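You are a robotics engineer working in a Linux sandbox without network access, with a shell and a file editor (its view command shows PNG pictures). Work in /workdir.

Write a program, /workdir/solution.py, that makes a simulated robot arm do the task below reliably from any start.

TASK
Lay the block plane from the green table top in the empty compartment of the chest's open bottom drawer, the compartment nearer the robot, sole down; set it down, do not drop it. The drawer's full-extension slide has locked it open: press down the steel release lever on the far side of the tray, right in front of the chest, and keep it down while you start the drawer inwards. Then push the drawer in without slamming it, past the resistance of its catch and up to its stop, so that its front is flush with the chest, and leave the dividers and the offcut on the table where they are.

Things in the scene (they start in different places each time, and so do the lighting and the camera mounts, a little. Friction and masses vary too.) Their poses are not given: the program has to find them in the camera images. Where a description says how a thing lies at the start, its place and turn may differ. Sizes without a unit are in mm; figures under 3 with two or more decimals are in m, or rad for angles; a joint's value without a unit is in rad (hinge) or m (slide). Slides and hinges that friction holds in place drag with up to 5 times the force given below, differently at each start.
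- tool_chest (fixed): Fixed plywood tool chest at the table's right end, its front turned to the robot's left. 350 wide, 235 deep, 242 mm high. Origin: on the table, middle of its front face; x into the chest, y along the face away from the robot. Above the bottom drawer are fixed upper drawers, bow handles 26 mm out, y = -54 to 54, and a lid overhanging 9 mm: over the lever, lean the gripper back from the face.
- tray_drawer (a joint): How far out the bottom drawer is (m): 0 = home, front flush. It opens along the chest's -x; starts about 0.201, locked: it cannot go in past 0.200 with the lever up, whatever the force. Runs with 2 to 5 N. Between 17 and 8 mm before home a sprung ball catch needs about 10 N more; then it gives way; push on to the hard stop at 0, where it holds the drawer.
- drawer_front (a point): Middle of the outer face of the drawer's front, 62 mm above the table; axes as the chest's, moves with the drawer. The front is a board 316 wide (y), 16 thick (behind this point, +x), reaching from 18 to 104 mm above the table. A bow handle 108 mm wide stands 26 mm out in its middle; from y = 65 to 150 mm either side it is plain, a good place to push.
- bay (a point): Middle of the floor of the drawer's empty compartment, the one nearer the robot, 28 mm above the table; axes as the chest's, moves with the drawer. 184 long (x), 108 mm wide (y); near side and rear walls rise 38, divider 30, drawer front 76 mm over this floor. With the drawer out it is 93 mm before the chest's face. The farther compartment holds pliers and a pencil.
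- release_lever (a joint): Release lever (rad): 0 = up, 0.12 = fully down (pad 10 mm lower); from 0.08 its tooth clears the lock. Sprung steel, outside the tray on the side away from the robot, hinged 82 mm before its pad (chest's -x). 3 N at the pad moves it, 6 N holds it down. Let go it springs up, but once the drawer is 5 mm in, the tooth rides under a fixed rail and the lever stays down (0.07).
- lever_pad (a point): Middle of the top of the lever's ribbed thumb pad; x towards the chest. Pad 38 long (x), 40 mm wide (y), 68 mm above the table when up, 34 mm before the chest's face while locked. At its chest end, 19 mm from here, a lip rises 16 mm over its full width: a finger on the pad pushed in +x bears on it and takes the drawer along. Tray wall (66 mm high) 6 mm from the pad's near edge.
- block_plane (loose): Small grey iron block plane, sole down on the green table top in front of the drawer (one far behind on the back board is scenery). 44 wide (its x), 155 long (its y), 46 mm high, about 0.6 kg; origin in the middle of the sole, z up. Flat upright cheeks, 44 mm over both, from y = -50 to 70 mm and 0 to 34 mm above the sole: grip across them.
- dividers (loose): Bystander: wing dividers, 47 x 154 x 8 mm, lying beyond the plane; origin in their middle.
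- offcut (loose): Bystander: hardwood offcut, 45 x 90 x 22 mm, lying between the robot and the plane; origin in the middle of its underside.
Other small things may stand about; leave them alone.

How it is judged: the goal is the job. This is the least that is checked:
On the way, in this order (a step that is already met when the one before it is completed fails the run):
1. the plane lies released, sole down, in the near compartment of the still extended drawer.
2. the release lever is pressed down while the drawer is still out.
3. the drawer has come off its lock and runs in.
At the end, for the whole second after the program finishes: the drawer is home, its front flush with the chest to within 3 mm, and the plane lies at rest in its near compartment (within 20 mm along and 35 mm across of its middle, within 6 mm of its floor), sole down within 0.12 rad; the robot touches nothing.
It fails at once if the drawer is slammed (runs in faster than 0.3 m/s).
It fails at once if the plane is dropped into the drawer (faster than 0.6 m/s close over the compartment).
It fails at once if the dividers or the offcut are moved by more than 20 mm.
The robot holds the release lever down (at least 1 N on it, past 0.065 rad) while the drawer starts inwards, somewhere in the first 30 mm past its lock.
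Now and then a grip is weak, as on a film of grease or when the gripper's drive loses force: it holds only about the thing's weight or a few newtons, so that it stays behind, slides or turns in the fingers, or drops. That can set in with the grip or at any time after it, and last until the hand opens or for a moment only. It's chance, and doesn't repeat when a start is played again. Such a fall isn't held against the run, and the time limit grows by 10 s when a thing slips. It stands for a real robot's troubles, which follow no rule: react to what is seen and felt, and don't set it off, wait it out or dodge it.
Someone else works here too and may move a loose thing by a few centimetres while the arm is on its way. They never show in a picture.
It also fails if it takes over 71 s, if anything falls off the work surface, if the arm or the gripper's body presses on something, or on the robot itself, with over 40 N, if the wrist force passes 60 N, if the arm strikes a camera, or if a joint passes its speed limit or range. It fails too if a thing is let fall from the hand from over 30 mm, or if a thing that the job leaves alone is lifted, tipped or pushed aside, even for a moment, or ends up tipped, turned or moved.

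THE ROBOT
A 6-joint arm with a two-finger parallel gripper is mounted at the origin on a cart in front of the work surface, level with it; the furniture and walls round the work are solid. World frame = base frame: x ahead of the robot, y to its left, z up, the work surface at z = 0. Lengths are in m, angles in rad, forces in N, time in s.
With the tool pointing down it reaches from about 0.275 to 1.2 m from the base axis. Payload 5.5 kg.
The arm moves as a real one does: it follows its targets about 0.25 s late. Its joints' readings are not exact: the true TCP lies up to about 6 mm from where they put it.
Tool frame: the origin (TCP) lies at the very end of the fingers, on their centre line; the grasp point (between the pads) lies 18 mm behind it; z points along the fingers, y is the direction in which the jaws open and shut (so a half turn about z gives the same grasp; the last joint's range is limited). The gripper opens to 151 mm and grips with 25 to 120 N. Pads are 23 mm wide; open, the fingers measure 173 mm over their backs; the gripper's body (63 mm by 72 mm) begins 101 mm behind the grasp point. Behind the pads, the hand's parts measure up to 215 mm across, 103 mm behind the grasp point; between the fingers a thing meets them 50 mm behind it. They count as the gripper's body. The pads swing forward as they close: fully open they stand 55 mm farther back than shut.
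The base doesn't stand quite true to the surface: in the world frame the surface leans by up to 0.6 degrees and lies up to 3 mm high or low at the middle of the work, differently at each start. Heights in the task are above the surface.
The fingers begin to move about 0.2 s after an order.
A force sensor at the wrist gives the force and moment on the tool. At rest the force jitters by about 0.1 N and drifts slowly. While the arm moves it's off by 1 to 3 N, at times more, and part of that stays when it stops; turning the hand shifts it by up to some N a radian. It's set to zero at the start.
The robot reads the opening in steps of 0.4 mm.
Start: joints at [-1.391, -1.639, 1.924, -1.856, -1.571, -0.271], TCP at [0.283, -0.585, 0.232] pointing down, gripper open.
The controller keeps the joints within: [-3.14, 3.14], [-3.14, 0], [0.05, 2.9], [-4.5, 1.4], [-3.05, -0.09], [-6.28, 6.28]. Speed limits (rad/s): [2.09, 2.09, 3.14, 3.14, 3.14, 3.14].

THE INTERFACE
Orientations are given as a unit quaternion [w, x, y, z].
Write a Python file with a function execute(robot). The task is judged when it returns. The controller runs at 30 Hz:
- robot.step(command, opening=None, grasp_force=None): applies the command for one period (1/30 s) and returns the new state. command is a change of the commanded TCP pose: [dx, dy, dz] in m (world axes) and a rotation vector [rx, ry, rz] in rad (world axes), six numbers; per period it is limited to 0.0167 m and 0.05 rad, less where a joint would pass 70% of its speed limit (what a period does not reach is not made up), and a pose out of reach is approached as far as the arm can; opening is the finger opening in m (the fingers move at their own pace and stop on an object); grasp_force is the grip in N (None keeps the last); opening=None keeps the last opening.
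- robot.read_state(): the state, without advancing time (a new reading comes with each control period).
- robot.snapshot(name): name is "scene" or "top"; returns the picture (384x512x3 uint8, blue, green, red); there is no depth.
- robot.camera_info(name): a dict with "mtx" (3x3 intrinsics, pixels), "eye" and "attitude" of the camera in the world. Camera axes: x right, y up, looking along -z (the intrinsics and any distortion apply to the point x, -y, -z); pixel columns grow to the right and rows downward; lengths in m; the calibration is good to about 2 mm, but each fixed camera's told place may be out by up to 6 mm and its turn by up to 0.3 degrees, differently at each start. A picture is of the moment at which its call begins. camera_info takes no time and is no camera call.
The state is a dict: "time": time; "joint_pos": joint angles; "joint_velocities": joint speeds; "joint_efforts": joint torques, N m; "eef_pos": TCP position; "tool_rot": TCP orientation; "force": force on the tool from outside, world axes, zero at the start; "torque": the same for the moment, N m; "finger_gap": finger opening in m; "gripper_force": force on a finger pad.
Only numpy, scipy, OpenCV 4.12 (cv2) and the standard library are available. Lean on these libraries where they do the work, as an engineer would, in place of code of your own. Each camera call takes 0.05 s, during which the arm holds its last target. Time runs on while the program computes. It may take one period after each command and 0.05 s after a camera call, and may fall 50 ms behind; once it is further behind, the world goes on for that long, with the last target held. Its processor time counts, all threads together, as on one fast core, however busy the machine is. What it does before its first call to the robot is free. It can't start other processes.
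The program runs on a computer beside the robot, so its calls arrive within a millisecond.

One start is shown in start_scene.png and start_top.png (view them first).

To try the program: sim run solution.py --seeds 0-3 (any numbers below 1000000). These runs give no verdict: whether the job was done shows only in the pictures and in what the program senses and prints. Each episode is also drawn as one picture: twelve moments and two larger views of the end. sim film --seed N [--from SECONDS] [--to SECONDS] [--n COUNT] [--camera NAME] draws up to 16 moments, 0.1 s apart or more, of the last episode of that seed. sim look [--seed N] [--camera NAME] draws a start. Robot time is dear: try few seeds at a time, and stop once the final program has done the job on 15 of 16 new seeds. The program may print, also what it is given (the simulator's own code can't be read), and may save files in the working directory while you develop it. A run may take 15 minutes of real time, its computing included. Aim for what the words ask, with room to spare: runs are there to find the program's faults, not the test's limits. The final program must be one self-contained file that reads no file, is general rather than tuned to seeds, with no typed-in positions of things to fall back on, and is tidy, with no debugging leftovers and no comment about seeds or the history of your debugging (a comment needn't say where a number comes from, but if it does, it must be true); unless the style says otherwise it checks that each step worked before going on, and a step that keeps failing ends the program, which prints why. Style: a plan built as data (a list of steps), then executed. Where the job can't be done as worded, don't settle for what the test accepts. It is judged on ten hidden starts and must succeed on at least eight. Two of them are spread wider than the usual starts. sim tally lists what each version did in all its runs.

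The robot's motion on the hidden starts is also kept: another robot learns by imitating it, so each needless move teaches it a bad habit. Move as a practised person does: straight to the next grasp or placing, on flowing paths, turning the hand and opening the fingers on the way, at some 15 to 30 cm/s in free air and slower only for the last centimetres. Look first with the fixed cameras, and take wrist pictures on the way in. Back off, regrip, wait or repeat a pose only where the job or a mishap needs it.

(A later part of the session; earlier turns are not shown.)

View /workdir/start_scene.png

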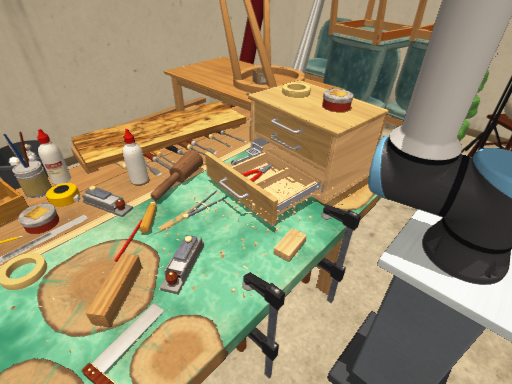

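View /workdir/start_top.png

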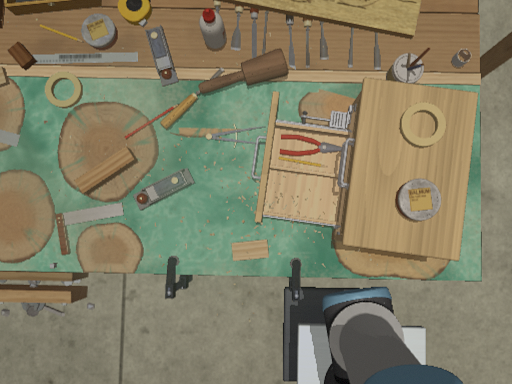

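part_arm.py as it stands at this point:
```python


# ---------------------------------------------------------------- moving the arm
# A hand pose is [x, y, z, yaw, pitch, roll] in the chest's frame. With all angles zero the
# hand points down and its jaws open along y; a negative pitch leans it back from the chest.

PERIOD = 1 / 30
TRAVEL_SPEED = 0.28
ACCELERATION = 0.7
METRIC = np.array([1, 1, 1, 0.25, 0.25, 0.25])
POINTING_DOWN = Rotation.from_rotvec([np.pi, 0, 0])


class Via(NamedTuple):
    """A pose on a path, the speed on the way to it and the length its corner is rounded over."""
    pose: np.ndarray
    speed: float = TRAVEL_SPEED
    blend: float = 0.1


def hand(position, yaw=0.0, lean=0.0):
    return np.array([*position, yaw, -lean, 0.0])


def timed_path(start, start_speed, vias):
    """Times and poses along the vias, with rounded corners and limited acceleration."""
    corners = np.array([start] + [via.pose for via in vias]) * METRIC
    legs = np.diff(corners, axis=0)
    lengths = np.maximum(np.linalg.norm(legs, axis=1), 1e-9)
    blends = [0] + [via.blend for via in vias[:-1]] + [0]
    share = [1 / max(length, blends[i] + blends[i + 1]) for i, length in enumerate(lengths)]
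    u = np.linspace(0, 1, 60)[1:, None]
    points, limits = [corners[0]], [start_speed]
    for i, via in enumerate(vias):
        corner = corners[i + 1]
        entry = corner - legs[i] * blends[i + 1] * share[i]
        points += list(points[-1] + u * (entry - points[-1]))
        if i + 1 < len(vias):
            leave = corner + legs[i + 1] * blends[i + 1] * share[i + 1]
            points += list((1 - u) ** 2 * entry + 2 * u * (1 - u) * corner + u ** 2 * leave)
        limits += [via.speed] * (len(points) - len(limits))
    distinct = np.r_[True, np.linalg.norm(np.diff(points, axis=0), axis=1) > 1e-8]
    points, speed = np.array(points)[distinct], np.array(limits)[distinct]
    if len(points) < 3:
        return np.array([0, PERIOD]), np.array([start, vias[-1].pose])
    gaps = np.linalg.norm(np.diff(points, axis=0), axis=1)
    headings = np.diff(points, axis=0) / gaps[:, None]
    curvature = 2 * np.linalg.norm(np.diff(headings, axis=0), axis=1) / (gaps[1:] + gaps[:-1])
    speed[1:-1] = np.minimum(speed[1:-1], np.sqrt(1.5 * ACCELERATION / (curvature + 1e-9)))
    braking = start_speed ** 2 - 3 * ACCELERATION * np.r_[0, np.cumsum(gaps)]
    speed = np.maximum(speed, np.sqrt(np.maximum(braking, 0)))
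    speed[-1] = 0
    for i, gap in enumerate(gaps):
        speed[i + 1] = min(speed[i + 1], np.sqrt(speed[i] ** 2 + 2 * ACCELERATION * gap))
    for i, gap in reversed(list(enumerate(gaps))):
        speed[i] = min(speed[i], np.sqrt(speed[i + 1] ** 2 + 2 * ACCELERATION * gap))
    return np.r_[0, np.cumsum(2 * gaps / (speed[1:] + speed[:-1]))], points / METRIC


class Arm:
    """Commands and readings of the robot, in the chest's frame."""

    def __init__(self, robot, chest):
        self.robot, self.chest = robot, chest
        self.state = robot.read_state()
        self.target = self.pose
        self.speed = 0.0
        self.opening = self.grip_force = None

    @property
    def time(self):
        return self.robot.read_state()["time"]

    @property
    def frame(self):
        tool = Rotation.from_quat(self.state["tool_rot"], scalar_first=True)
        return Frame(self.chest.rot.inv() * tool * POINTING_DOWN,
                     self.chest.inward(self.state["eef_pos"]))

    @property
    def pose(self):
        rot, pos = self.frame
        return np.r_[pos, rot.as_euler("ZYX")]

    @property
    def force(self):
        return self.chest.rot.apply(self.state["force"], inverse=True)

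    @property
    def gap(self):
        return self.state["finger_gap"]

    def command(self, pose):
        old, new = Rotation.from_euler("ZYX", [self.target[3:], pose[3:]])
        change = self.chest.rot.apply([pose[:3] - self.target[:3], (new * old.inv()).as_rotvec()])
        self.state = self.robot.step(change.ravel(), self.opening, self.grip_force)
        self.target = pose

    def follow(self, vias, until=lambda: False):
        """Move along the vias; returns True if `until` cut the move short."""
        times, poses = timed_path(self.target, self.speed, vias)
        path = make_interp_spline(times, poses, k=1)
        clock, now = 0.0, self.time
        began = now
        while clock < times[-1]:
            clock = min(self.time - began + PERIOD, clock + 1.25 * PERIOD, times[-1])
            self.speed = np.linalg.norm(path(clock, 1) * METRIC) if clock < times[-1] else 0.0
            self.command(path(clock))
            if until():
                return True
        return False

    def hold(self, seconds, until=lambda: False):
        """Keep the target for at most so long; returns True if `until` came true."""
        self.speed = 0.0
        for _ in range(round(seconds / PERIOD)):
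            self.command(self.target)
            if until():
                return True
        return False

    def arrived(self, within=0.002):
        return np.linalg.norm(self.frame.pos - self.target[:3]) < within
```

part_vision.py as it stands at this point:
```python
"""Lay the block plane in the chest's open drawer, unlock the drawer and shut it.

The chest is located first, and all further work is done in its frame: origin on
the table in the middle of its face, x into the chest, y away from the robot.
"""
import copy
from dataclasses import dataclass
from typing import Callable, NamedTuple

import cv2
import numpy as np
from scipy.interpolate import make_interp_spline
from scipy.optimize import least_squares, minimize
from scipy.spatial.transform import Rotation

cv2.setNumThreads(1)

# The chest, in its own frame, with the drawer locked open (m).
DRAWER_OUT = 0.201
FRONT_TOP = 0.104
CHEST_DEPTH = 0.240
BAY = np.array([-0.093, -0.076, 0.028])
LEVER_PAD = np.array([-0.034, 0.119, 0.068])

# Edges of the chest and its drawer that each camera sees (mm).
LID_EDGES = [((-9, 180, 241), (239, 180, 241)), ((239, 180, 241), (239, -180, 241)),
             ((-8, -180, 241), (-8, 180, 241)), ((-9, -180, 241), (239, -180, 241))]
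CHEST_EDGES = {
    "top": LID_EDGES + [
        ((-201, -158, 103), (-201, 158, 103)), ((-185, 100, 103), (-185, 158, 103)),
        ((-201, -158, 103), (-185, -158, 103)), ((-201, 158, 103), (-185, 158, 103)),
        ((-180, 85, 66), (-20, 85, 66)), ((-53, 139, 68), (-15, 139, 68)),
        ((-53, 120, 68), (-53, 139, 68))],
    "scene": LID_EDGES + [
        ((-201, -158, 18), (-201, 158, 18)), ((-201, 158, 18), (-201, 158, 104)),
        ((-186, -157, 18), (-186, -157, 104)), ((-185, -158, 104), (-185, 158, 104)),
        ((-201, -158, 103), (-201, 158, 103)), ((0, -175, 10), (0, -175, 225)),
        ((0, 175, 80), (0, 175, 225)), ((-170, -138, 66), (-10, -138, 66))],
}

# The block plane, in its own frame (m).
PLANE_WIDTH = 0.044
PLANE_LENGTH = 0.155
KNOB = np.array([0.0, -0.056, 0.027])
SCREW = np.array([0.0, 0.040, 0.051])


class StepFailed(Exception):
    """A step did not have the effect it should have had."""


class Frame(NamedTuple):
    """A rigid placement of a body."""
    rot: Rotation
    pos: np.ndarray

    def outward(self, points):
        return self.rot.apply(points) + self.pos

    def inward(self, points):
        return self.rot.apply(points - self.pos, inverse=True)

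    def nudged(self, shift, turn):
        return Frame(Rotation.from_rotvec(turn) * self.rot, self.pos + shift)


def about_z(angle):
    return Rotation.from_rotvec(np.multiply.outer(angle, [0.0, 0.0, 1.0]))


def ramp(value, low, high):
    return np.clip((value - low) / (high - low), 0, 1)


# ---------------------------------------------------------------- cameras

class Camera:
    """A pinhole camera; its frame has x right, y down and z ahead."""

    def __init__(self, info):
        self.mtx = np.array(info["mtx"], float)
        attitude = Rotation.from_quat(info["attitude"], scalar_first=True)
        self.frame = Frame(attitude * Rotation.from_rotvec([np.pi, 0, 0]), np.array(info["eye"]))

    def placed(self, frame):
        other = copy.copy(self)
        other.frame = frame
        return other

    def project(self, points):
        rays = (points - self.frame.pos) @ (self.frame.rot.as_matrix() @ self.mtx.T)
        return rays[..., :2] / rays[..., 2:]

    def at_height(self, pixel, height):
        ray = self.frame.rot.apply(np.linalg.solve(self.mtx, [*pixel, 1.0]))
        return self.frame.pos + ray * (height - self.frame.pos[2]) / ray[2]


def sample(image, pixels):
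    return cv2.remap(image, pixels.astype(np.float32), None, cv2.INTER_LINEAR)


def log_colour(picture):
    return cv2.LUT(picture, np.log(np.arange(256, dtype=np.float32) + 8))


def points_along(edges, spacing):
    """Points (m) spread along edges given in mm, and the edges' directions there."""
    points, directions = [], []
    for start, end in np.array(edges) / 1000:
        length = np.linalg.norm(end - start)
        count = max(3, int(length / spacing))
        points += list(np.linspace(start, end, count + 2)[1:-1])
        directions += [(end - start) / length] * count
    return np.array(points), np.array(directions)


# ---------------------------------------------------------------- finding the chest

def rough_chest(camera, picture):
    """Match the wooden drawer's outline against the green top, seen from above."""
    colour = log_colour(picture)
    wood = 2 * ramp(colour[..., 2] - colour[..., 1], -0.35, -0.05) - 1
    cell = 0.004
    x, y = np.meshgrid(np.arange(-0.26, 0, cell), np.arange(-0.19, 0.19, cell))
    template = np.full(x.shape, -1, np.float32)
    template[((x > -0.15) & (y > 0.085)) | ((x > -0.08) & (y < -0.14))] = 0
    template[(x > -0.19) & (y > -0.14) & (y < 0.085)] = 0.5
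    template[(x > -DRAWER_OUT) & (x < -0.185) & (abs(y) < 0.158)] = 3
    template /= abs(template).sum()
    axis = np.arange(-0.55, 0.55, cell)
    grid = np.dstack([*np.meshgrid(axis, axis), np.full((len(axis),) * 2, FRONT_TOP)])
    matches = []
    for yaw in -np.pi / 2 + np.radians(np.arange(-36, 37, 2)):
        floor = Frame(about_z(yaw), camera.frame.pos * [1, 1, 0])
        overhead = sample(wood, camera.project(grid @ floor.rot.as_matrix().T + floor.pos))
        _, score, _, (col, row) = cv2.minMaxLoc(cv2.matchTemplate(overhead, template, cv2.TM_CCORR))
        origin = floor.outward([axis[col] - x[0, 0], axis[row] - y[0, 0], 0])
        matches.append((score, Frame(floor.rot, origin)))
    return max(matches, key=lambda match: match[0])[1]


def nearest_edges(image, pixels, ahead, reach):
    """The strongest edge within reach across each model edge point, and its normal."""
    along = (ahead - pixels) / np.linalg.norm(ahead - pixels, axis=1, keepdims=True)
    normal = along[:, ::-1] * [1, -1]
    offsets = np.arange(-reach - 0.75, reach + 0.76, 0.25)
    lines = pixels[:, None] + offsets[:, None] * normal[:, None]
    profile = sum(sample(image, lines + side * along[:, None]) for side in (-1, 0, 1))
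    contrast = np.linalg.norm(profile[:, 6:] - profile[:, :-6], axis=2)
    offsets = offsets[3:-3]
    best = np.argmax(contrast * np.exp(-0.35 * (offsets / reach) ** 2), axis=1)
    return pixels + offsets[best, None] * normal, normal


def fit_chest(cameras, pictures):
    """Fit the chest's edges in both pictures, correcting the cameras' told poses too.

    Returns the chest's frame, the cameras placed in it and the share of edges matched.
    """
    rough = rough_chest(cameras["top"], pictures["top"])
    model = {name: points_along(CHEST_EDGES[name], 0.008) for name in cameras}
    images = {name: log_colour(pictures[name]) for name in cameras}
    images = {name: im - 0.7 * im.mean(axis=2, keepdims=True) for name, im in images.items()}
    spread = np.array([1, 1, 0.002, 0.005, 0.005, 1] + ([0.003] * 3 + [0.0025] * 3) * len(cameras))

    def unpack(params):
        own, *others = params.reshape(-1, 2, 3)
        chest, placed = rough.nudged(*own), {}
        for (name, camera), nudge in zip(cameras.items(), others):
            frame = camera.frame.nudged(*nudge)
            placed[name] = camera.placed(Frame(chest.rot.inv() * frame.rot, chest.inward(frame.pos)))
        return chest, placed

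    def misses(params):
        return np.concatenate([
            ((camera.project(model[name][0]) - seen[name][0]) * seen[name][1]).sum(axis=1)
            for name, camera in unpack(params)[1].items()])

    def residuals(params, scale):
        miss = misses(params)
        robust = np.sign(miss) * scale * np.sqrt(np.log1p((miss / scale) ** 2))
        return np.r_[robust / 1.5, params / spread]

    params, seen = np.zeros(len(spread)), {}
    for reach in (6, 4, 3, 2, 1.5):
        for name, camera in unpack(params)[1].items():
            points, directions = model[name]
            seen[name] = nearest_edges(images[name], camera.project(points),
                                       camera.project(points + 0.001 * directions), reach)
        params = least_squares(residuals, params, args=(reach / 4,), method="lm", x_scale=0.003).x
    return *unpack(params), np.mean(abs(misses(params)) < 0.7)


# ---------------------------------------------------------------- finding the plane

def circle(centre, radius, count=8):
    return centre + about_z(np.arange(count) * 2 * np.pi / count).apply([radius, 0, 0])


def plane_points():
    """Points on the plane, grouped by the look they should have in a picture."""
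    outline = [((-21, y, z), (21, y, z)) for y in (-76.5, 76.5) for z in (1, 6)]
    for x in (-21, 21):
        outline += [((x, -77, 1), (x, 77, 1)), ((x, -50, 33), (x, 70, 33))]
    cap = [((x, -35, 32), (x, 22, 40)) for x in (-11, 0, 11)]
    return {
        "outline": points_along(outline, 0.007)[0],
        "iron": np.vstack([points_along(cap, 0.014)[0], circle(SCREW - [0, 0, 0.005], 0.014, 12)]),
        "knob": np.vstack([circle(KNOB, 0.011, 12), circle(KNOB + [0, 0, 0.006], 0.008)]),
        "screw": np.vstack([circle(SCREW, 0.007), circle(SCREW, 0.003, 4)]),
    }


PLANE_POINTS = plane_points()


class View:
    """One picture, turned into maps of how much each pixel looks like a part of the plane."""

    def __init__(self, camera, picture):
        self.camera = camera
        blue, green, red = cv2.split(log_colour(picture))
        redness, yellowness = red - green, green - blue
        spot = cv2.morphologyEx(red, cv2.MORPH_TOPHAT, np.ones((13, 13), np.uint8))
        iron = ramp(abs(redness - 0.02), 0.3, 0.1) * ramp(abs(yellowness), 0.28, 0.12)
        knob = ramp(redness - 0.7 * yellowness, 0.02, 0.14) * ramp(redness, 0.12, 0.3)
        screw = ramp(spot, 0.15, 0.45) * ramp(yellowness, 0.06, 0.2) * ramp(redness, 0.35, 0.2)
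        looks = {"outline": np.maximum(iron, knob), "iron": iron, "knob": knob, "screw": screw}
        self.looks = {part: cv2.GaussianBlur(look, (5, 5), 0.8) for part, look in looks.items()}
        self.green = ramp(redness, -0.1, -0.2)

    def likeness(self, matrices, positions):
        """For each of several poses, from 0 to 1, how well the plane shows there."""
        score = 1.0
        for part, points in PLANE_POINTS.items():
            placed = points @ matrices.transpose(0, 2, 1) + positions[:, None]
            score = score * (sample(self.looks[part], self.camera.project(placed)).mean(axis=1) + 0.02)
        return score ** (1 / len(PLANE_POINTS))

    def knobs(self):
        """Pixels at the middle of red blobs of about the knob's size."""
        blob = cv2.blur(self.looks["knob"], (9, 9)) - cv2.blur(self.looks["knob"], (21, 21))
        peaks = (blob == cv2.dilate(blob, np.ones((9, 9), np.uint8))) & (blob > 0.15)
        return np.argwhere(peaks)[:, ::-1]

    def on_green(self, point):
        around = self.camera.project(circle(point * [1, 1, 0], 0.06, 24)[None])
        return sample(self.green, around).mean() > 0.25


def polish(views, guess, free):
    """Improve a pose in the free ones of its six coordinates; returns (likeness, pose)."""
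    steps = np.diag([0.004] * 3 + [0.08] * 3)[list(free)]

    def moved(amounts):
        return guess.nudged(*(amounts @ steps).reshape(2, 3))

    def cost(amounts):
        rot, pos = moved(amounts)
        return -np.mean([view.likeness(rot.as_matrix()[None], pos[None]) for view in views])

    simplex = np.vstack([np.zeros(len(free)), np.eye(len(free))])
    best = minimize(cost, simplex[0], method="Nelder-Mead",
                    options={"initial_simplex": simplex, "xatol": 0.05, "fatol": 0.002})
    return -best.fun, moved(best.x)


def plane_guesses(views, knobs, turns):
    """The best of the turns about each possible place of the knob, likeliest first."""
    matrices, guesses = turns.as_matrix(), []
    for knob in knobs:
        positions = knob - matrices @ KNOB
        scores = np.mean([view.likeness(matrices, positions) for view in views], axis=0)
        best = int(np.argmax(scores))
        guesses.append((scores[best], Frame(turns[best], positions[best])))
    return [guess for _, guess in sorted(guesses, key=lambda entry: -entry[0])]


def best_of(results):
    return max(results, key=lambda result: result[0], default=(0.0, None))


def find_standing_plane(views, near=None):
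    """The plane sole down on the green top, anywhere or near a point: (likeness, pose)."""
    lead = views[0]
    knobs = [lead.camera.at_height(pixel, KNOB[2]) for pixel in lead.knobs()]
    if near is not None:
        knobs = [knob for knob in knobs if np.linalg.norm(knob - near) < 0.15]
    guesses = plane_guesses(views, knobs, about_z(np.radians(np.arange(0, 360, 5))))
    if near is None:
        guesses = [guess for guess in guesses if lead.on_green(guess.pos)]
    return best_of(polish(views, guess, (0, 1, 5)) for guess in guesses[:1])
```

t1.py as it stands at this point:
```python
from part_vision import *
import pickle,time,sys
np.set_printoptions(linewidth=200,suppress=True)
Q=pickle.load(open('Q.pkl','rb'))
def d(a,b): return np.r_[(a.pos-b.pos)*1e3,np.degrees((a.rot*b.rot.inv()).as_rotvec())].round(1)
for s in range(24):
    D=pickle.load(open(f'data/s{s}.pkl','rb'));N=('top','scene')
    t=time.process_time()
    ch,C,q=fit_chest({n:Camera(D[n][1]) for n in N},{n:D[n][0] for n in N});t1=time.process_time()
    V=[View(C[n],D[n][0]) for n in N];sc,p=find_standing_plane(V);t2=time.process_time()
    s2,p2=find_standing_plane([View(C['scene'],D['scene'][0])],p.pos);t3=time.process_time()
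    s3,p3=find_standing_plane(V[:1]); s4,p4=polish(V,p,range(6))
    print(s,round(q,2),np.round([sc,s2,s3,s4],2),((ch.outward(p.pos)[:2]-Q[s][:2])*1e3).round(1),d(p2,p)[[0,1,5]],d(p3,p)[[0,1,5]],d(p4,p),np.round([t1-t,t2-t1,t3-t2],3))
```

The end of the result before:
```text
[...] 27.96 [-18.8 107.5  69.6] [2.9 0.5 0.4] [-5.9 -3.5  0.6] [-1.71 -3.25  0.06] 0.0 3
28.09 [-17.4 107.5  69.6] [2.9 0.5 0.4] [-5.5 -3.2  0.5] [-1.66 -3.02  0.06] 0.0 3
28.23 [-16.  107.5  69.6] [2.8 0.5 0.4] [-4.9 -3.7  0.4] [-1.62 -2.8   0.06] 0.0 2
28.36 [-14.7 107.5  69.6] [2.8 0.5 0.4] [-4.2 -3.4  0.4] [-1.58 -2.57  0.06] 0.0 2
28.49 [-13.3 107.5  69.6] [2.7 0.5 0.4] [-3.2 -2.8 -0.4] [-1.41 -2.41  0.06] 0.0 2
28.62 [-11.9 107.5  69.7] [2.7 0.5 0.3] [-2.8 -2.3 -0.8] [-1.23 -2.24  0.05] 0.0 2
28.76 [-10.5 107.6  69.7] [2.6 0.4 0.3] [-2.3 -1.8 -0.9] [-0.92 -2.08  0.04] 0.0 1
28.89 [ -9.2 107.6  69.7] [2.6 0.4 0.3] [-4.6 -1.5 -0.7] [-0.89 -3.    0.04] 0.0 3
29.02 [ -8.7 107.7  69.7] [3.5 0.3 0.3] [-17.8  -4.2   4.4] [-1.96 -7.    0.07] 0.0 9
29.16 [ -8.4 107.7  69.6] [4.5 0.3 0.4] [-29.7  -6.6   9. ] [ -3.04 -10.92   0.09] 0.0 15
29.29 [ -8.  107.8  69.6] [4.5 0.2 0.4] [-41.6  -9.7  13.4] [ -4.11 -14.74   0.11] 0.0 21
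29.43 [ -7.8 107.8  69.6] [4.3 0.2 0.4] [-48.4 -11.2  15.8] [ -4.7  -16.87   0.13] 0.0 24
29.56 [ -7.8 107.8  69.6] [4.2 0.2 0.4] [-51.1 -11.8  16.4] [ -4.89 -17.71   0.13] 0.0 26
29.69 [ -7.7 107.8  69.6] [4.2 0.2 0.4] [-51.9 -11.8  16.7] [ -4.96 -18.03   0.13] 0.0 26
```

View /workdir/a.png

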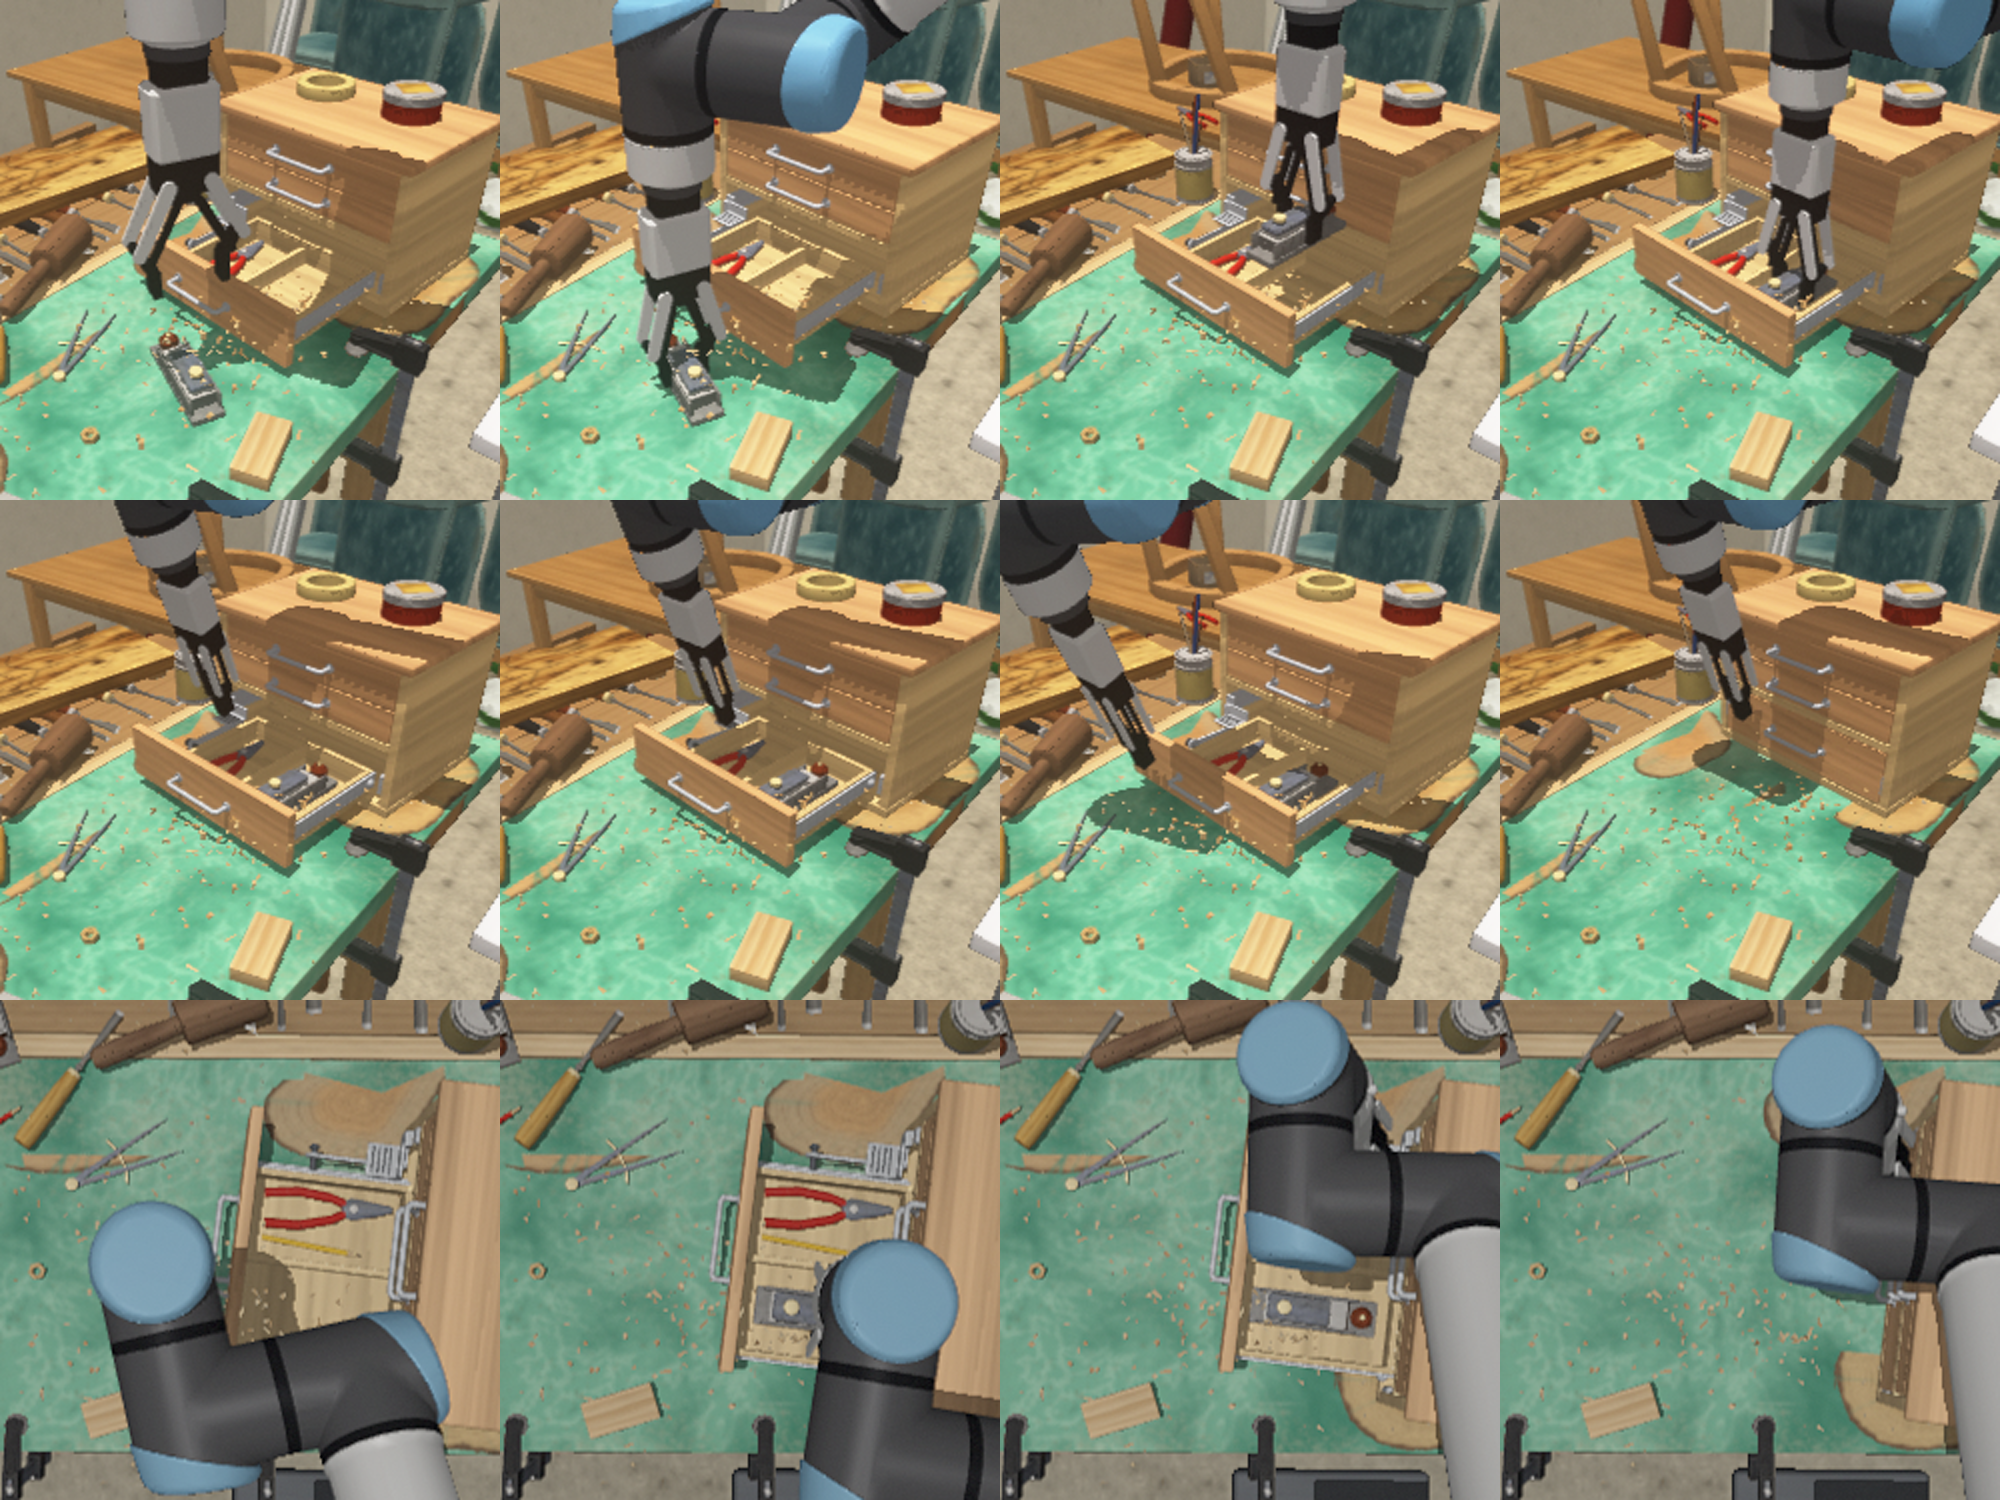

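```bash
cd /workdir; python3 - <<'E'
s=open('part_arm.py').read()
a=s.index('    def follow(');b=s.index('    def hold(')
s=s[:a]+'''    def follow(self, vias, until=lambda: False):
        """Move along the vias; returns True if `until` cut the move short."""
        times, poses = timed_path(self.target, self.speed, vias)
        path = make_interp_spline(times, poses, k=1)
        for clock in np.arange(PERIOD, times[-1], PERIOD):
            self.velocity = path(clock, 1)
            self.command(path(clock))
            if until():
                return True
        self.velocity = np.zeros(6)
        self.command(poses[-1])
        return False

    def brake(self):
        self.follow([Via(self.target + self.velocity * self.speed / (2.5 * ACCELERATION))])

    def yield_to_contact(self, preload=(0, 0, 0)):
        """Take back what the target has run ahead of the arm, so that no force builds up."""
        self.velocity = np.zeros(6)
        goal = shifted(self.pose, preload)
        periods = 1 + int(np.linalg.norm((goal - self.target) * METRIC) / 0.009)
        for pose in np.linspace(self.target, goal, periods + 1)[1:]:
            self.command(pose)

    def feel(self, vias, contact, preload=(0, 0, 0)):
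        """Move until `contact` is felt and stop there; returns whether it was."""
        felt = self.follow(vias, contact) or self.hold(LAG, contact)
        if felt:
            self.yield_to_contact(preload)
        return felt

'''+s[b:]
s=s.replace('''        self.speed = 0.0
''','''        self.velocity = np.zeros(6)
''').replace('''    def time(self):
        return self.robot.read_state()["time"]''','''    def speed(self):
        return np.linalg.norm(self.velocity * METRIC)''').replace('0.25, 0.25, 0.25','0.22, 0.22, 0.22').replace('TRAVEL_SPEED = 0.28','LAG = 0.25\nTRAVEL_SPEED = 0.28')
s=s.replace('''def timed_path''','''def shifted(pose, shift):
    return pose + np.r_[shift, 0, 0, 0]


def at_least(height, pose):
    return shifted(pose, [0, 0, max(0, height - pose[2])])


def hand_frame(pose):
    return Frame(Rotation.from_euler("ZYX", pose[3:]), pose[:3])


def timed_path''')
s=s[:s.index('\n    def arrived')]
open('part_arm.py','w').write(s)

s=open('part_vision.py').read()
s=s.replace('''    def nudged(''','''    def relative(self, other):
        """The other frame as seen from this one."""
        return Frame(self.rot.inv() * other.rot, self.inward(other.pos))

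    def carrying(self, other):
        """Where a frame is that is given relative to this one."""
        return Frame(self.rot * other.rot, self.outward(other.pos))

    def nudged(''').replace('''            frame = camera.frame.nudged(*nudge)
            placed[name] = camera.placed(Frame(chest.rot.inv() * frame.rot, chest.inward(frame.pos)))
''','''            placed[name] = camera.placed(chest.relative(camera.frame.nudged(*nudge)))
''')
s=s.replace('''

# ---------------------------------------------------------------- finding the plane''','''

def drawer_travel(camera, picture):
    """How far the drawer has gone in from its lock, by its front's lower edge against the green."""
    colour = log_colour(picture)
    wood = ramp(colour[..., 2] - colour[..., 1], -0.4, 0.3)
    edge = points_along([((-201, -150, 18), (-201, 40, 18))], 0.004)[0]
    travels = np.arange(-0.01, 0.06, 0.0005)
    pixels = camera.project(edge + np.multiply.outer(travels, [1, 0, 0])[:, None])
    contrast = sample(wood, pixels - [0, 1]) - sample(wood, pixels + [0, 1])
    return travels[np.argmax(contrast.mean(axis=1))]


# ---------------------------------------------------------------- finding the plane''')
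s+='''

def find_fallen_plane(views, near):
    """The plane lying in any way on the table or the drawer, near a point: (likeness, pose)."""
    lead = views[0]
    knobs = [lead.camera.at_height(pixel, height)
             for pixel in lead.knobs() for height in np.arange(0.015, 0.15, 0.012)]
    knobs = [knob for knob in knobs if np.linalg.norm((knob - near)[:2]) < 0.25]
    angles = product(range(0, 360, 8), range(-48, 49, 12), (0, 90, -90))
    guesses = plane_guesses(views, knobs, Rotation.from_euler("ZXY", list(angles), degrees=True))
    return best_of(polish(views, guess, range(6)) for guess in guesses[:6])
'''
s=s.replace('from typing','from itertools import product\nfrom typing')
open('part_vision.py','w').write(s)
E
cat > part_job.py <<'E'


# ---------------------------------------------------------------- grasp and path geometry

GRIP_FORCE = 60.0
LIGHT_GRIP_FORCE = 25.0
APPROACH_OPENING = 0.068
GRIP_OPENING = 0.025
RELEASE_OPENING = 0.058
GRIP_POINT = np.array([0.0, 0.004, 0.027])  # between the pads, in the plane's frame
PAD_CENTRE = np.array([0.0, 0.0, 0.018])    # the same point in the hand's frame
OVER_CHEST = 0.33                           # clears what stands on the lid
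CARRY_HEIGHT = FRONT_TOP + 0.032            # of the plane's sole
LEAN = np.radians(20)
FINGER_REACH = 0.010                        # of the leaning fingertip, in x beyond the TCP
PUSH_Y, PUSH_Z = 0.108, 0.075
KNOCK = 15.0                                # force that ends a move through free air

# Lower and upper corners of the drawer's front, its handle, the chest and the chest's handles.
OBSTACLES = np.array([
    [(-0.201, -0.158, 0.018), (-0.185, 0.158, 0.104)],
    [(-0.227, -0.054, 0.056), (-0.201, 0.054, 0.068)],
    [(-0.009, -0.180, 0.000), (0.240, 0.180, 0.242)],
    [(-0.026, -0.054, 0.125), (0.000, 0.054, 0.215)]])


def clearance(pose):
    """Least distance from the outside of the open hand to the chest and the drawer's front."""
    half = APPROACH_OPENING / 2
    levels = [0, 0.036, 0.062, 0.08, 0.125, 0.24]
    heights = np.arange(0, 0.24, 0.006)
    across = np.interp(heights, levels, [half + 0.011] * 2 + [half + 0.032] * 2 + [0.04] * 2)
    thick = np.interp(heights, levels, [0.012, 0.012, 0.016, 0.016, 0.032, 0.032])
    points = hand_frame(pose).outward(np.vstack(
        [np.c_[x * thick, y * across, heights] for x, y in product((-1, 0, 1), (-1, 1))]))[:, None]
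    return np.linalg.norm(points - np.clip(points, OBSTACLES[:, 0], OBSTACLES[:, 1]), axis=2).min()


def grasp_pose(plane):
    """The hand across the cheeks, shifted or leaned only as far as the chest makes it."""
    options = (plane.rot * about_z([np.pi / 2, -np.pi / 2])).as_euler("ZYX")
    yaw, pitch, roll = min(options, key=lambda angles: abs(angles[0]))
    candidates = []
    for slide, lean in product(np.linspace(-0.012, 0.012, 5), np.linspace(-0.4, 0.4, 9)):
        angles = [yaw, lean, roll]
        tip = (plane.outward(GRIP_POINT + [0, slide, 0.01 * abs(lean - pitch)])
               - Rotation.from_euler("ZYX", angles).apply(PAD_CENTRE))
        candidates.append((0.3 * abs(slide) + 0.01 * abs(lean - pitch), np.r_[tip, angles]))
    return min(candidates, key=lambda c: c[0] - min(clearance(c[1]), 0.01))[1]


def placing_pose(held):
    """The hand pose that puts the held plane in the middle of the compartment."""
    length = held.rot.apply([0, 1, 0])
    pitch = np.clip(np.arctan(length[2] / length[0]), -0.45, 0.12)
    plane = hand_frame(hand([0, 0, 0], lean=-pitch)).carrying(held)
    ends = plane.outward([[0, -PLANE_LENGTH / 2, 0], [0, PLANE_LENGTH / 2, 0]])
    return hand(BAY - [plane.pos[0], plane.pos[1], ends[:, 2].min()], lean=-pitch)


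def passing(x, start, end):
    """The pose on the straight way from start to end that is nearest to the given x."""
    return start + np.clip((x - start[0]) / (end[0] - start[0] + 1e-9), 0, 1) * (end - start)


def lies_in_bay(plane):
    upright = plane.rot.apply([0, 0, 1])[2] > np.cos(0.14)
    return upright and np.all(abs(plane.pos - BAY) < [0.019, 0.033, 0.008])


# ---------------------------------------------------------------- the steps

SEEN = 0.58  # likeness from which the plane counts as found


class Job:
    """What is known of the scene, and the actions that the plan is made of."""

    def __init__(self, robot):
        self.robot = robot
        self.arm = self.cameras = None
        self.plane = None  # in the chest's frame
        self.held = None   # in the hand's frame

    def look(self, *names):
        return [View(self.cameras[name], self.robot.snapshot(name)) for name in names]

    def holding(self):
        return PLANE_WIDTH - 0.009 < self.arm.gap < PLANE_WIDTH + 0.004

    def travel(self, vias, until=lambda: False):
        """Follow a path through free air; returns True if `until` cut it short."""
        arm = self.arm
        limit = KNOCK + np.linalg.norm(arm.force)

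        def knocked():
            return np.linalg.norm(arm.force) > limit

        stopped = arm.follow(vias, lambda: knocked() or until())
        if knocked():
            arm.yield_to_contact()
            raise StepFailed("the hand met something on its way")
        return stopped

    def survey(self):
        pictures = {name: self.robot.snapshot(name) for name in CHEST_EDGES}
        told = {name: Camera(self.robot.camera_info(name)) for name in pictures}
        chest, self.cameras, matched = fit_chest(told, pictures)
        if matched < 0.55:
            raise StepFailed("the chest is not seen")
        likeness, self.plane = find_standing_plane(
            [View(self.cameras[name], pictures[name]) for name in pictures])
        print("DBG survey", round(matched, 2), round(likeness, 2), self.plane.pos.round(3), grasp_pose(self.plane).round(3), clearance(grasp_pose(self.plane)).round(3))
        if likeness < SEEN:
            raise StepFailed("the plane is not seen on the green top")
        self.arm = Arm(self.robot, chest)

    def plane_was_moved(self):
        likeness, plane = find_standing_plane(self.look("scene"), self.plane.pos)
        if likeness < SEEN:
            print("DBG unseen", likeness, self.arm.pose.round(3))
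            return False
        marks = [KNOB, SCREW]
        moved = np.linalg.norm(plane.outward(marks) - self.plane.outward(marks), axis=1).max() > 0.007
        if moved:
            print("DBG moved", round(self.arm.state["time"], 2), round(likeness, 2), (plane.pos - self.plane.pos).round(3), (self.arm.pose[:3] - plane.pos).round(3))
            self.plane = plane
        return moved

    def way_to(self, grasp):
        start = self.arm.target
        axis = hand_frame(grasp).rot.apply([0, 0, 1])
        above = shifted(grasp, 0.12 * axis)
        if start[0] > 0:
            vias = [Via(at_least(OVER_CHEST, passing(x, start, above))) for x in (CHEST_DEPTH + 0.07, 0)]
        elif start[2] < above[2]:
            above = shifted(grasp, max(0.06, start[2] - grasp[2] - 0.03) * axis)
            vias = [Via(at_least(above[2], start))] if start[2] < above[2] else []
        else:
            vias = []
        return vias + [Via(above, blend=above[2] - grasp[2] - 0.055),
                       Via(shifted(grasp, 0.04 * axis), 0.2, 0), Via(grasp, 0.08)]

    def reach_plane(self):
        """Go to the plane, glancing at it on the way in case it has been moved."""
        arm = self.arm
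        arm.opening = APPROACH_OPENING
        glances = [0.085, 0.15, 0.3] if self.plane.pos[2] < 0.01 else []

        def moved():
            distance = np.linalg.norm(arm.frame.pos - self.plane.pos)
            if not glances or distance > glances[-1]:
                return False
            glances[:] = [glance for glance in glances if glance < distance]
            return self.plane_was_moved()

        while self.travel(self.way_to(grasp_pose(self.plane)), moved):
            pass

    def grip_plane(self):
        arm = self.arm
        arm.hold(0.1)
        arm.opening, arm.grip_force = GRIP_OPENING, GRIP_FORCE
        arm.hold(0.7, lambda: arm.state["gripper_force"] > 0.85 * GRIP_FORCE and self.holding())
        if not self.holding():
            raise StepFailed("the fingers did not close on the plane's cheeks")
        self.held = hand_frame(arm.target).relative(self.plane)

    def carry_plane(self):
        """Up, over the drawer's front, past the upper handles and down into the compartment."""
        arm = self.arm
        start, place = arm.target, placing_pose(self.held)
        over = shifted(place, [0, -0.013, CARRY_HEIGHT - BAY[2]])
        vias = []
        if start[0] < -0.33:
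            vias.append(Via(shifted(start, [0, 0, 0.06]), blend=0.035))
        vias.append(Via(at_least(over[2], passing(-0.32, start, over) if vias else start), blend=0.04))
        if start[0] < -0.17:
            vias.append(Via(shifted(over, [-0.05, 0, 0]), blend=0.02))
        vias += [Via(over, blend=0.028), Via(shifted(place, [0, 0, 0.04]), 0.14, 0.01),
                 Via(shifted(place, [0, 0, 0.018]), 0.1, 0), Via(place, 0.02)]
        self.travel(vias, lambda: not self.holding() or np.linalg.norm(arm.target - place) < 0.018)
        if not self.holding():
            arm.brake()
            raise StepFailed("the plane slipped out of the fingers")

    def set_plane_down(self):
        arm = self.arm
        place = placing_pose(self.held)
        vias = [Via(shifted(place, [0, 0, 0.004]), 0.02, 0), Via(shifted(place, [0, 0, -0.012]), 0.008)]
        touched = arm.feel(vias, lambda: arm.force[2] > 1.5 or not self.holding())
        print("DBG set", round(arm.state["time"], 2), ((arm.pose - place) * 1e3).round(1), arm.force.round(1))
        if not self.holding():
            raise StepFailed("the plane slipped out of the fingers")
        if not touched:
            raise StepFailed("the compartment's floor was not felt")

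    def release_plane(self):
        arm = self.arm
        self.plane = arm.frame.carrying(self.held)
        arm.opening = RELEASE_OPENING
        if not arm.hold(1.0, lambda: arm.gap > PLANE_WIDTH + 0.004):
            raise StepFailed("the fingers did not open")

    def reach_lever(self):
        """Hop to the lever, shutting the fingers; from there the plane can be seen again."""
        arm = self.arm

        def shut_fingers():
            if arm.frame.pos[2] > BAY[2] + 0.055:
                arm.opening, arm.grip_force = 0.0, GRIP_FORCE

        pad = hand(LEVER_PAD + [0, 0.002, 0], lean=LEAN)
        self.travel([Via(at_least(0.135, arm.target), blend=0.045),
                     Via(shifted(pad, [-0.02, 0, 0.065]), blend=0.04),
                     Via(shifted(pad, [0, 0, 0.018]))], shut_fingers)
        views = self.look("top", "scene")
        length = self.plane.rot.apply([0, 1, 0])
        expected = Frame(about_z(np.arctan2(-length[0], length[1])), np.r_[self.plane.pos[:2], BAY[2]])
        likeness, plane = best_of(polish([view], expected, (0, 1, 5)) for view in views)
        print("DBG bay", [(round(l, 2), ((p.pos - BAY) * 1e3).round(1)) for l, p in (polish([view], expected, (0, 1, 5)) for view in views)])
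        if likeness < SEEN or not lies_in_bay(plane):
            raise StepFailed("the plane is not seen lying in its compartment")

    def press_lever(self):
        arm = self.arm
        free = arm.force[2]
        pad = hand(LEVER_PAD + [0, 0.002, 0], lean=LEAN)
        vias = [Via(shifted(pad, [0, 0, 0.004]), 0.04, 0), Via(shifted(pad, [0, 0, -0.018]), 0.01)]
        stopped = arm.feel(vias, lambda: arm.force[2] - free > 10, preload=(0, 0, -0.0006))
        print("DBG lever", round(arm.state["time"], 2), ((arm.pose - pad) * 1e3).round(1), arm.force.round(1))
        if not stopped or arm.pose[2] > pad[2] + 0.005:
            raise StepFailed("the lever was not felt going down to its stop")

    def start_drawer(self):
        arm = self.arm
        if arm.feel([Via(shifted(arm.target, [0.022, 0, 0]), 0.025)], lambda: arm.force[0] < -32):
            raise StepFailed("the drawer stays locked")
        print("DBG started", round(arm.state["time"], 2), arm.force.round(1))

    def reach_front(self):
        arm = self.arm
        before = hand([-DRAWER_OUT - 0.03, PUSH_Y, PUSH_Z], lean=LEAN)
        height = FRONT_TOP + 0.03
        self.travel([Via(at_least(height, shifted(arm.target, [-0.025, 0, 0])), blend=0.04),
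                     Via(at_least(height, shifted(before, [-0.012, 0, 0])), blend=0.035),
                     Via(before, blend=0.02), Via(shifted(before, [0.03, 0, 0]), 0.06)],
                    lambda: arm.target[0] < -DRAWER_OUT and arm.target[2] < PUSH_Z + 0.002)
        travel = drawer_travel(self.cameras["scene"], self.robot.snapshot("scene"))
        print("DBG travel", round(travel, 4))
        if travel < 0.004:
            arm.brake()
            raise StepFailed("the drawer has not come off its lock")

    def push_drawer_home(self):
        arm = self.arm
        home = hand([-FINGER_REACH, PUSH_Y, PUSH_Z], lean=LEAN)
        drags = []

        def stopped():
            left, push = home[0] - arm.pose[0], -arm.force[0]
            if 0.03 < left < 0.15:
                drags.append(push)
            drag = np.median(drags) if drags else 20
            return push > min(drag + (10 if left < 0.007 else 20), 44)

        legs = [(-0.17, 0.06), (-0.035, 0.14), (-0.009, 0.035), (0.012, 0.009)]
        felt = arm.feel([Via(shifted(home, [x, 0, 0]), speed, 0)
                         for x, speed in legs if home[0] + x > arm.target[0]], stopped)
        print("DBG home", round(arm.state["time"], 2), ((arm.pose - home) * 1e3).round(1), arm.force.round(1), np.median(drags).round(1))
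        if not felt or home[0] - arm.pose[0] > 0.01:
            raise StepFailed("the drawer did not reach its stop")

    def withdraw(self):
        self.arm.follow([Via(shifted(self.arm.target, [-0.05, 0, 0.02]))])
        self.arm.hold(LAG)

    # Recoveries: each returns the action at which the plan goes on.

    def recover_plane(self):
        raise StepFailed("todo")

    def recover_lever(self):
        raise StepFailed("todo")


# ---------------------------------------------------------------- the plan

@dataclass(frozen=True)
class Step:
    name: str
    action: Callable
    recovery: Callable = None  # without one, the step is simply tried again


PLAN = [
    Step("find the chest and the plane", Job.survey),
    Step("reach for the plane", Job.reach_plane, Job.recover_plane),
    Step("grip the plane", Job.grip_plane, Job.recover_plane),
    Step("carry the plane to the drawer", Job.carry_plane, Job.recover_plane),
    Step("set the plane down", Job.set_plane_down, Job.recover_plane),
    Step("let go of the plane", Job.release_plane),
    Step("reach for the lever", Job.reach_lever, Job.recover_plane),
    Step("press the lever", Job.press_lever, Job.recover_lever),
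    Step("start the drawer inwards", Job.start_drawer, Job.recover_lever),
    Step("reach for the drawer's front", Job.reach_front, Job.recover_lever),
    Step("push the drawer home", Job.push_drawer_home),
    Step("withdraw", Job.withdraw),
]
TRIES = 4


def execute(robot):
    job, failures, index = Job(robot), Counter(), 0
    actions = [step.action for step in PLAN]
    while index < len(PLAN):
        step = PLAN[index]
        try:
            step.action(job)
            index += 1
        except StepFailed as failure:
            print(f"Could not {step.name}: {failure}.")
            print("DBG at", robot.read_state()["time"], job.arm.pose.round(3))
            failures[step] += 1
            try:
                if failures[step] == TRIES:
                    raise StepFailed(f"that step failed {TRIES} times")
                if step.recovery:
                    index = actions.index(step.recovery(job))
            except StepFailed as reason:
                print(f"Giving up: {reason}.")
                return
    print("The plane is in the drawer and the drawer is shut.")
E
sed -i 's/^from dataclasses/from collections import Counter\nfrom dataclasses/' part_vision.py
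cat > build.sh <<'E'
cat part_vision.py part_arm.py part_job.py > lib.py; grep -v '"DBG' lib.py > solution.py; (cat lib.py; echo 'np.set_printoptions(suppress=True,linewidth=200,legacy="1.25")'; cat part_log.py) > dev.py
E
sh build.sh; cat > t2.py <<'E'
from lib import *
import pickle,time
np.set_printoptions(linewidth=200,suppress=True)
for s in range(24):
    D=pickle.load(open(f'data/s{s}.pkl','rb'));N=('top','scene')
    ch,C,q=fit_chest({n:Camera(D[n][1]) for n in N},{n:D[n][0] for n in N})
    V=[View(C[n],D[n][0]) for n in N];sc,p=find_standing_plane(V);t=time.process_time();g=grasp_pose(p);t=time.process_time()-t
    print(s,p.pos.round(3),g.round(3),clearance(hand(p.pos+[0,0,.009],g[3])).round(3),clearance(g).round(3),round(t,3),drawer_travel(C['scene'],D['scene'][0]).round(4))
E
python3 t2.py
```

```text
0 [-0.297 -0.069 -0.   ] [-0.298 -0.073  0.009  1.249  0.     0.   ] 0.021 0.025 0.006 0.0005
1 [-0.328 -0.079 -0.   ] [-0.329 -0.082  0.009  1.161  0.     0.   ] 0.05 0.054 0.006 0.002
2 [-0.537 -0.104 -0.   ] [-0.533 -0.102  0.009  0.377  0.     0.   ] 0.284 0.28 0.005 0.0015
3 [-0.286  0.065 -0.   ] [-0.284  0.059  0.01  -1.306 -0.1    0.   ] 0.012 0.011 0.006 0.001
4 [-0.321 -0.098 -0.   ] [-0.32  -0.102  0.009 -1.471  0.     0.   ] 0.037 0.039 0.005 0.001
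5 [-0.397 -0.024 -0.   ] [-0.399 -0.021  0.009 -1.129  0.     0.   ] 0.104 0.106 0.007 0.0015
6 [-0.338 -0.05  -0.   ] [-0.341 -0.052  0.009  0.612  0.     0.   ] 0.073 0.077 0.006 0.0005
7 [-0.325 -0.131 -0.   ] [-0.327 -0.128  0.009 -1.044  0.     0.   ] 0.058 0.058 0.006 0.001
8 [-0.298  0.007 -0.   ] [-0.3    0.004  0.009  0.948  0.     0.   ] 0.01 0.012 0.005 0.0015
9 [-0.468 -0.1   -0.   ] [-0.465 -0.098  0.009  0.572  0.     0.   ] 0.212 0.208 0.006 0.001
10 [-0.385 -0.069 -0.   ] [-0.389 -0.071  0.009  0.496  0.     0.   ] 0.13 0.134 0.006 0.001
11 [-0.348 -0.06  -0.   ] [-0.352 -0.06   0.009 -0.016  0.     0.   ] 0.104 0.108 0.005 0.0015
12 [-0.344 -0.084 -0.   ] [-0.34  -0.085  0.009 -0.133  0.     0.   ] 0.092 0.088 0.005 0.0025
13 [-0.346 -0.054 -0.   ] [-0.346 -0.058  0.009 -1.327  0.     0.   ] 0.052 0.051 0.005 0.001
14 [-0.443  0.016 -0.   ] [-0.447  0.015  0.009  0.269  0.     0.   ] 0.184 0.187 0.006 0.0015
15 [-0.318 -0.16  -0.   ] [-0.316 -0.164  0.009 -1.205  0.     0.   ] 0.05 0.048 0.006 0.001
16 [-0.413  0.028 -0.   ] [-0.409  0.027  0.009 -0.228  0.     0.   ] 0.158 0.154 0.006 0.001
17 [-0.436 -0.092 -0.   ] [-0.44  -0.092  0.009  0.167  0.     0.   ] 0.196 0.2 0.005 0.0015
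18 [-0.361 -0.096 -0.   ] [-0.363 -0.1    0.009  1.207  0.     0.   ] 0.084 0.088 0.006 0.0015
19 [-0.274 -0.119 -0.   ] [-0.275 -0.117  0.01  -1.106 -0.1    0.   ] 0.006 0.01 0.006 0.002
20 [-0.457  0.069 -0.   ] [-0.457  0.073  0.009  1.381  0.     0.   ] 0.164 0.163 0.005 0.0005
21 [-0.318 -0.083 -0.   ] [-0.315 -0.081  0.009  0.567  0.     0.   ] 0.068 0.065 0.006 0.0015
22 [-0.382 -0.037 -0.   ] [-0.381 -0.04   0.009 -1.131  0.     0.   ] 0.089 0.087 0.006 0.001
23 [-0.431 -0.156 -0.   ] [-0.428 -0.159  0.009 -0.912  0.     0.   ] 0.16 0.159 0.005 0.001
```

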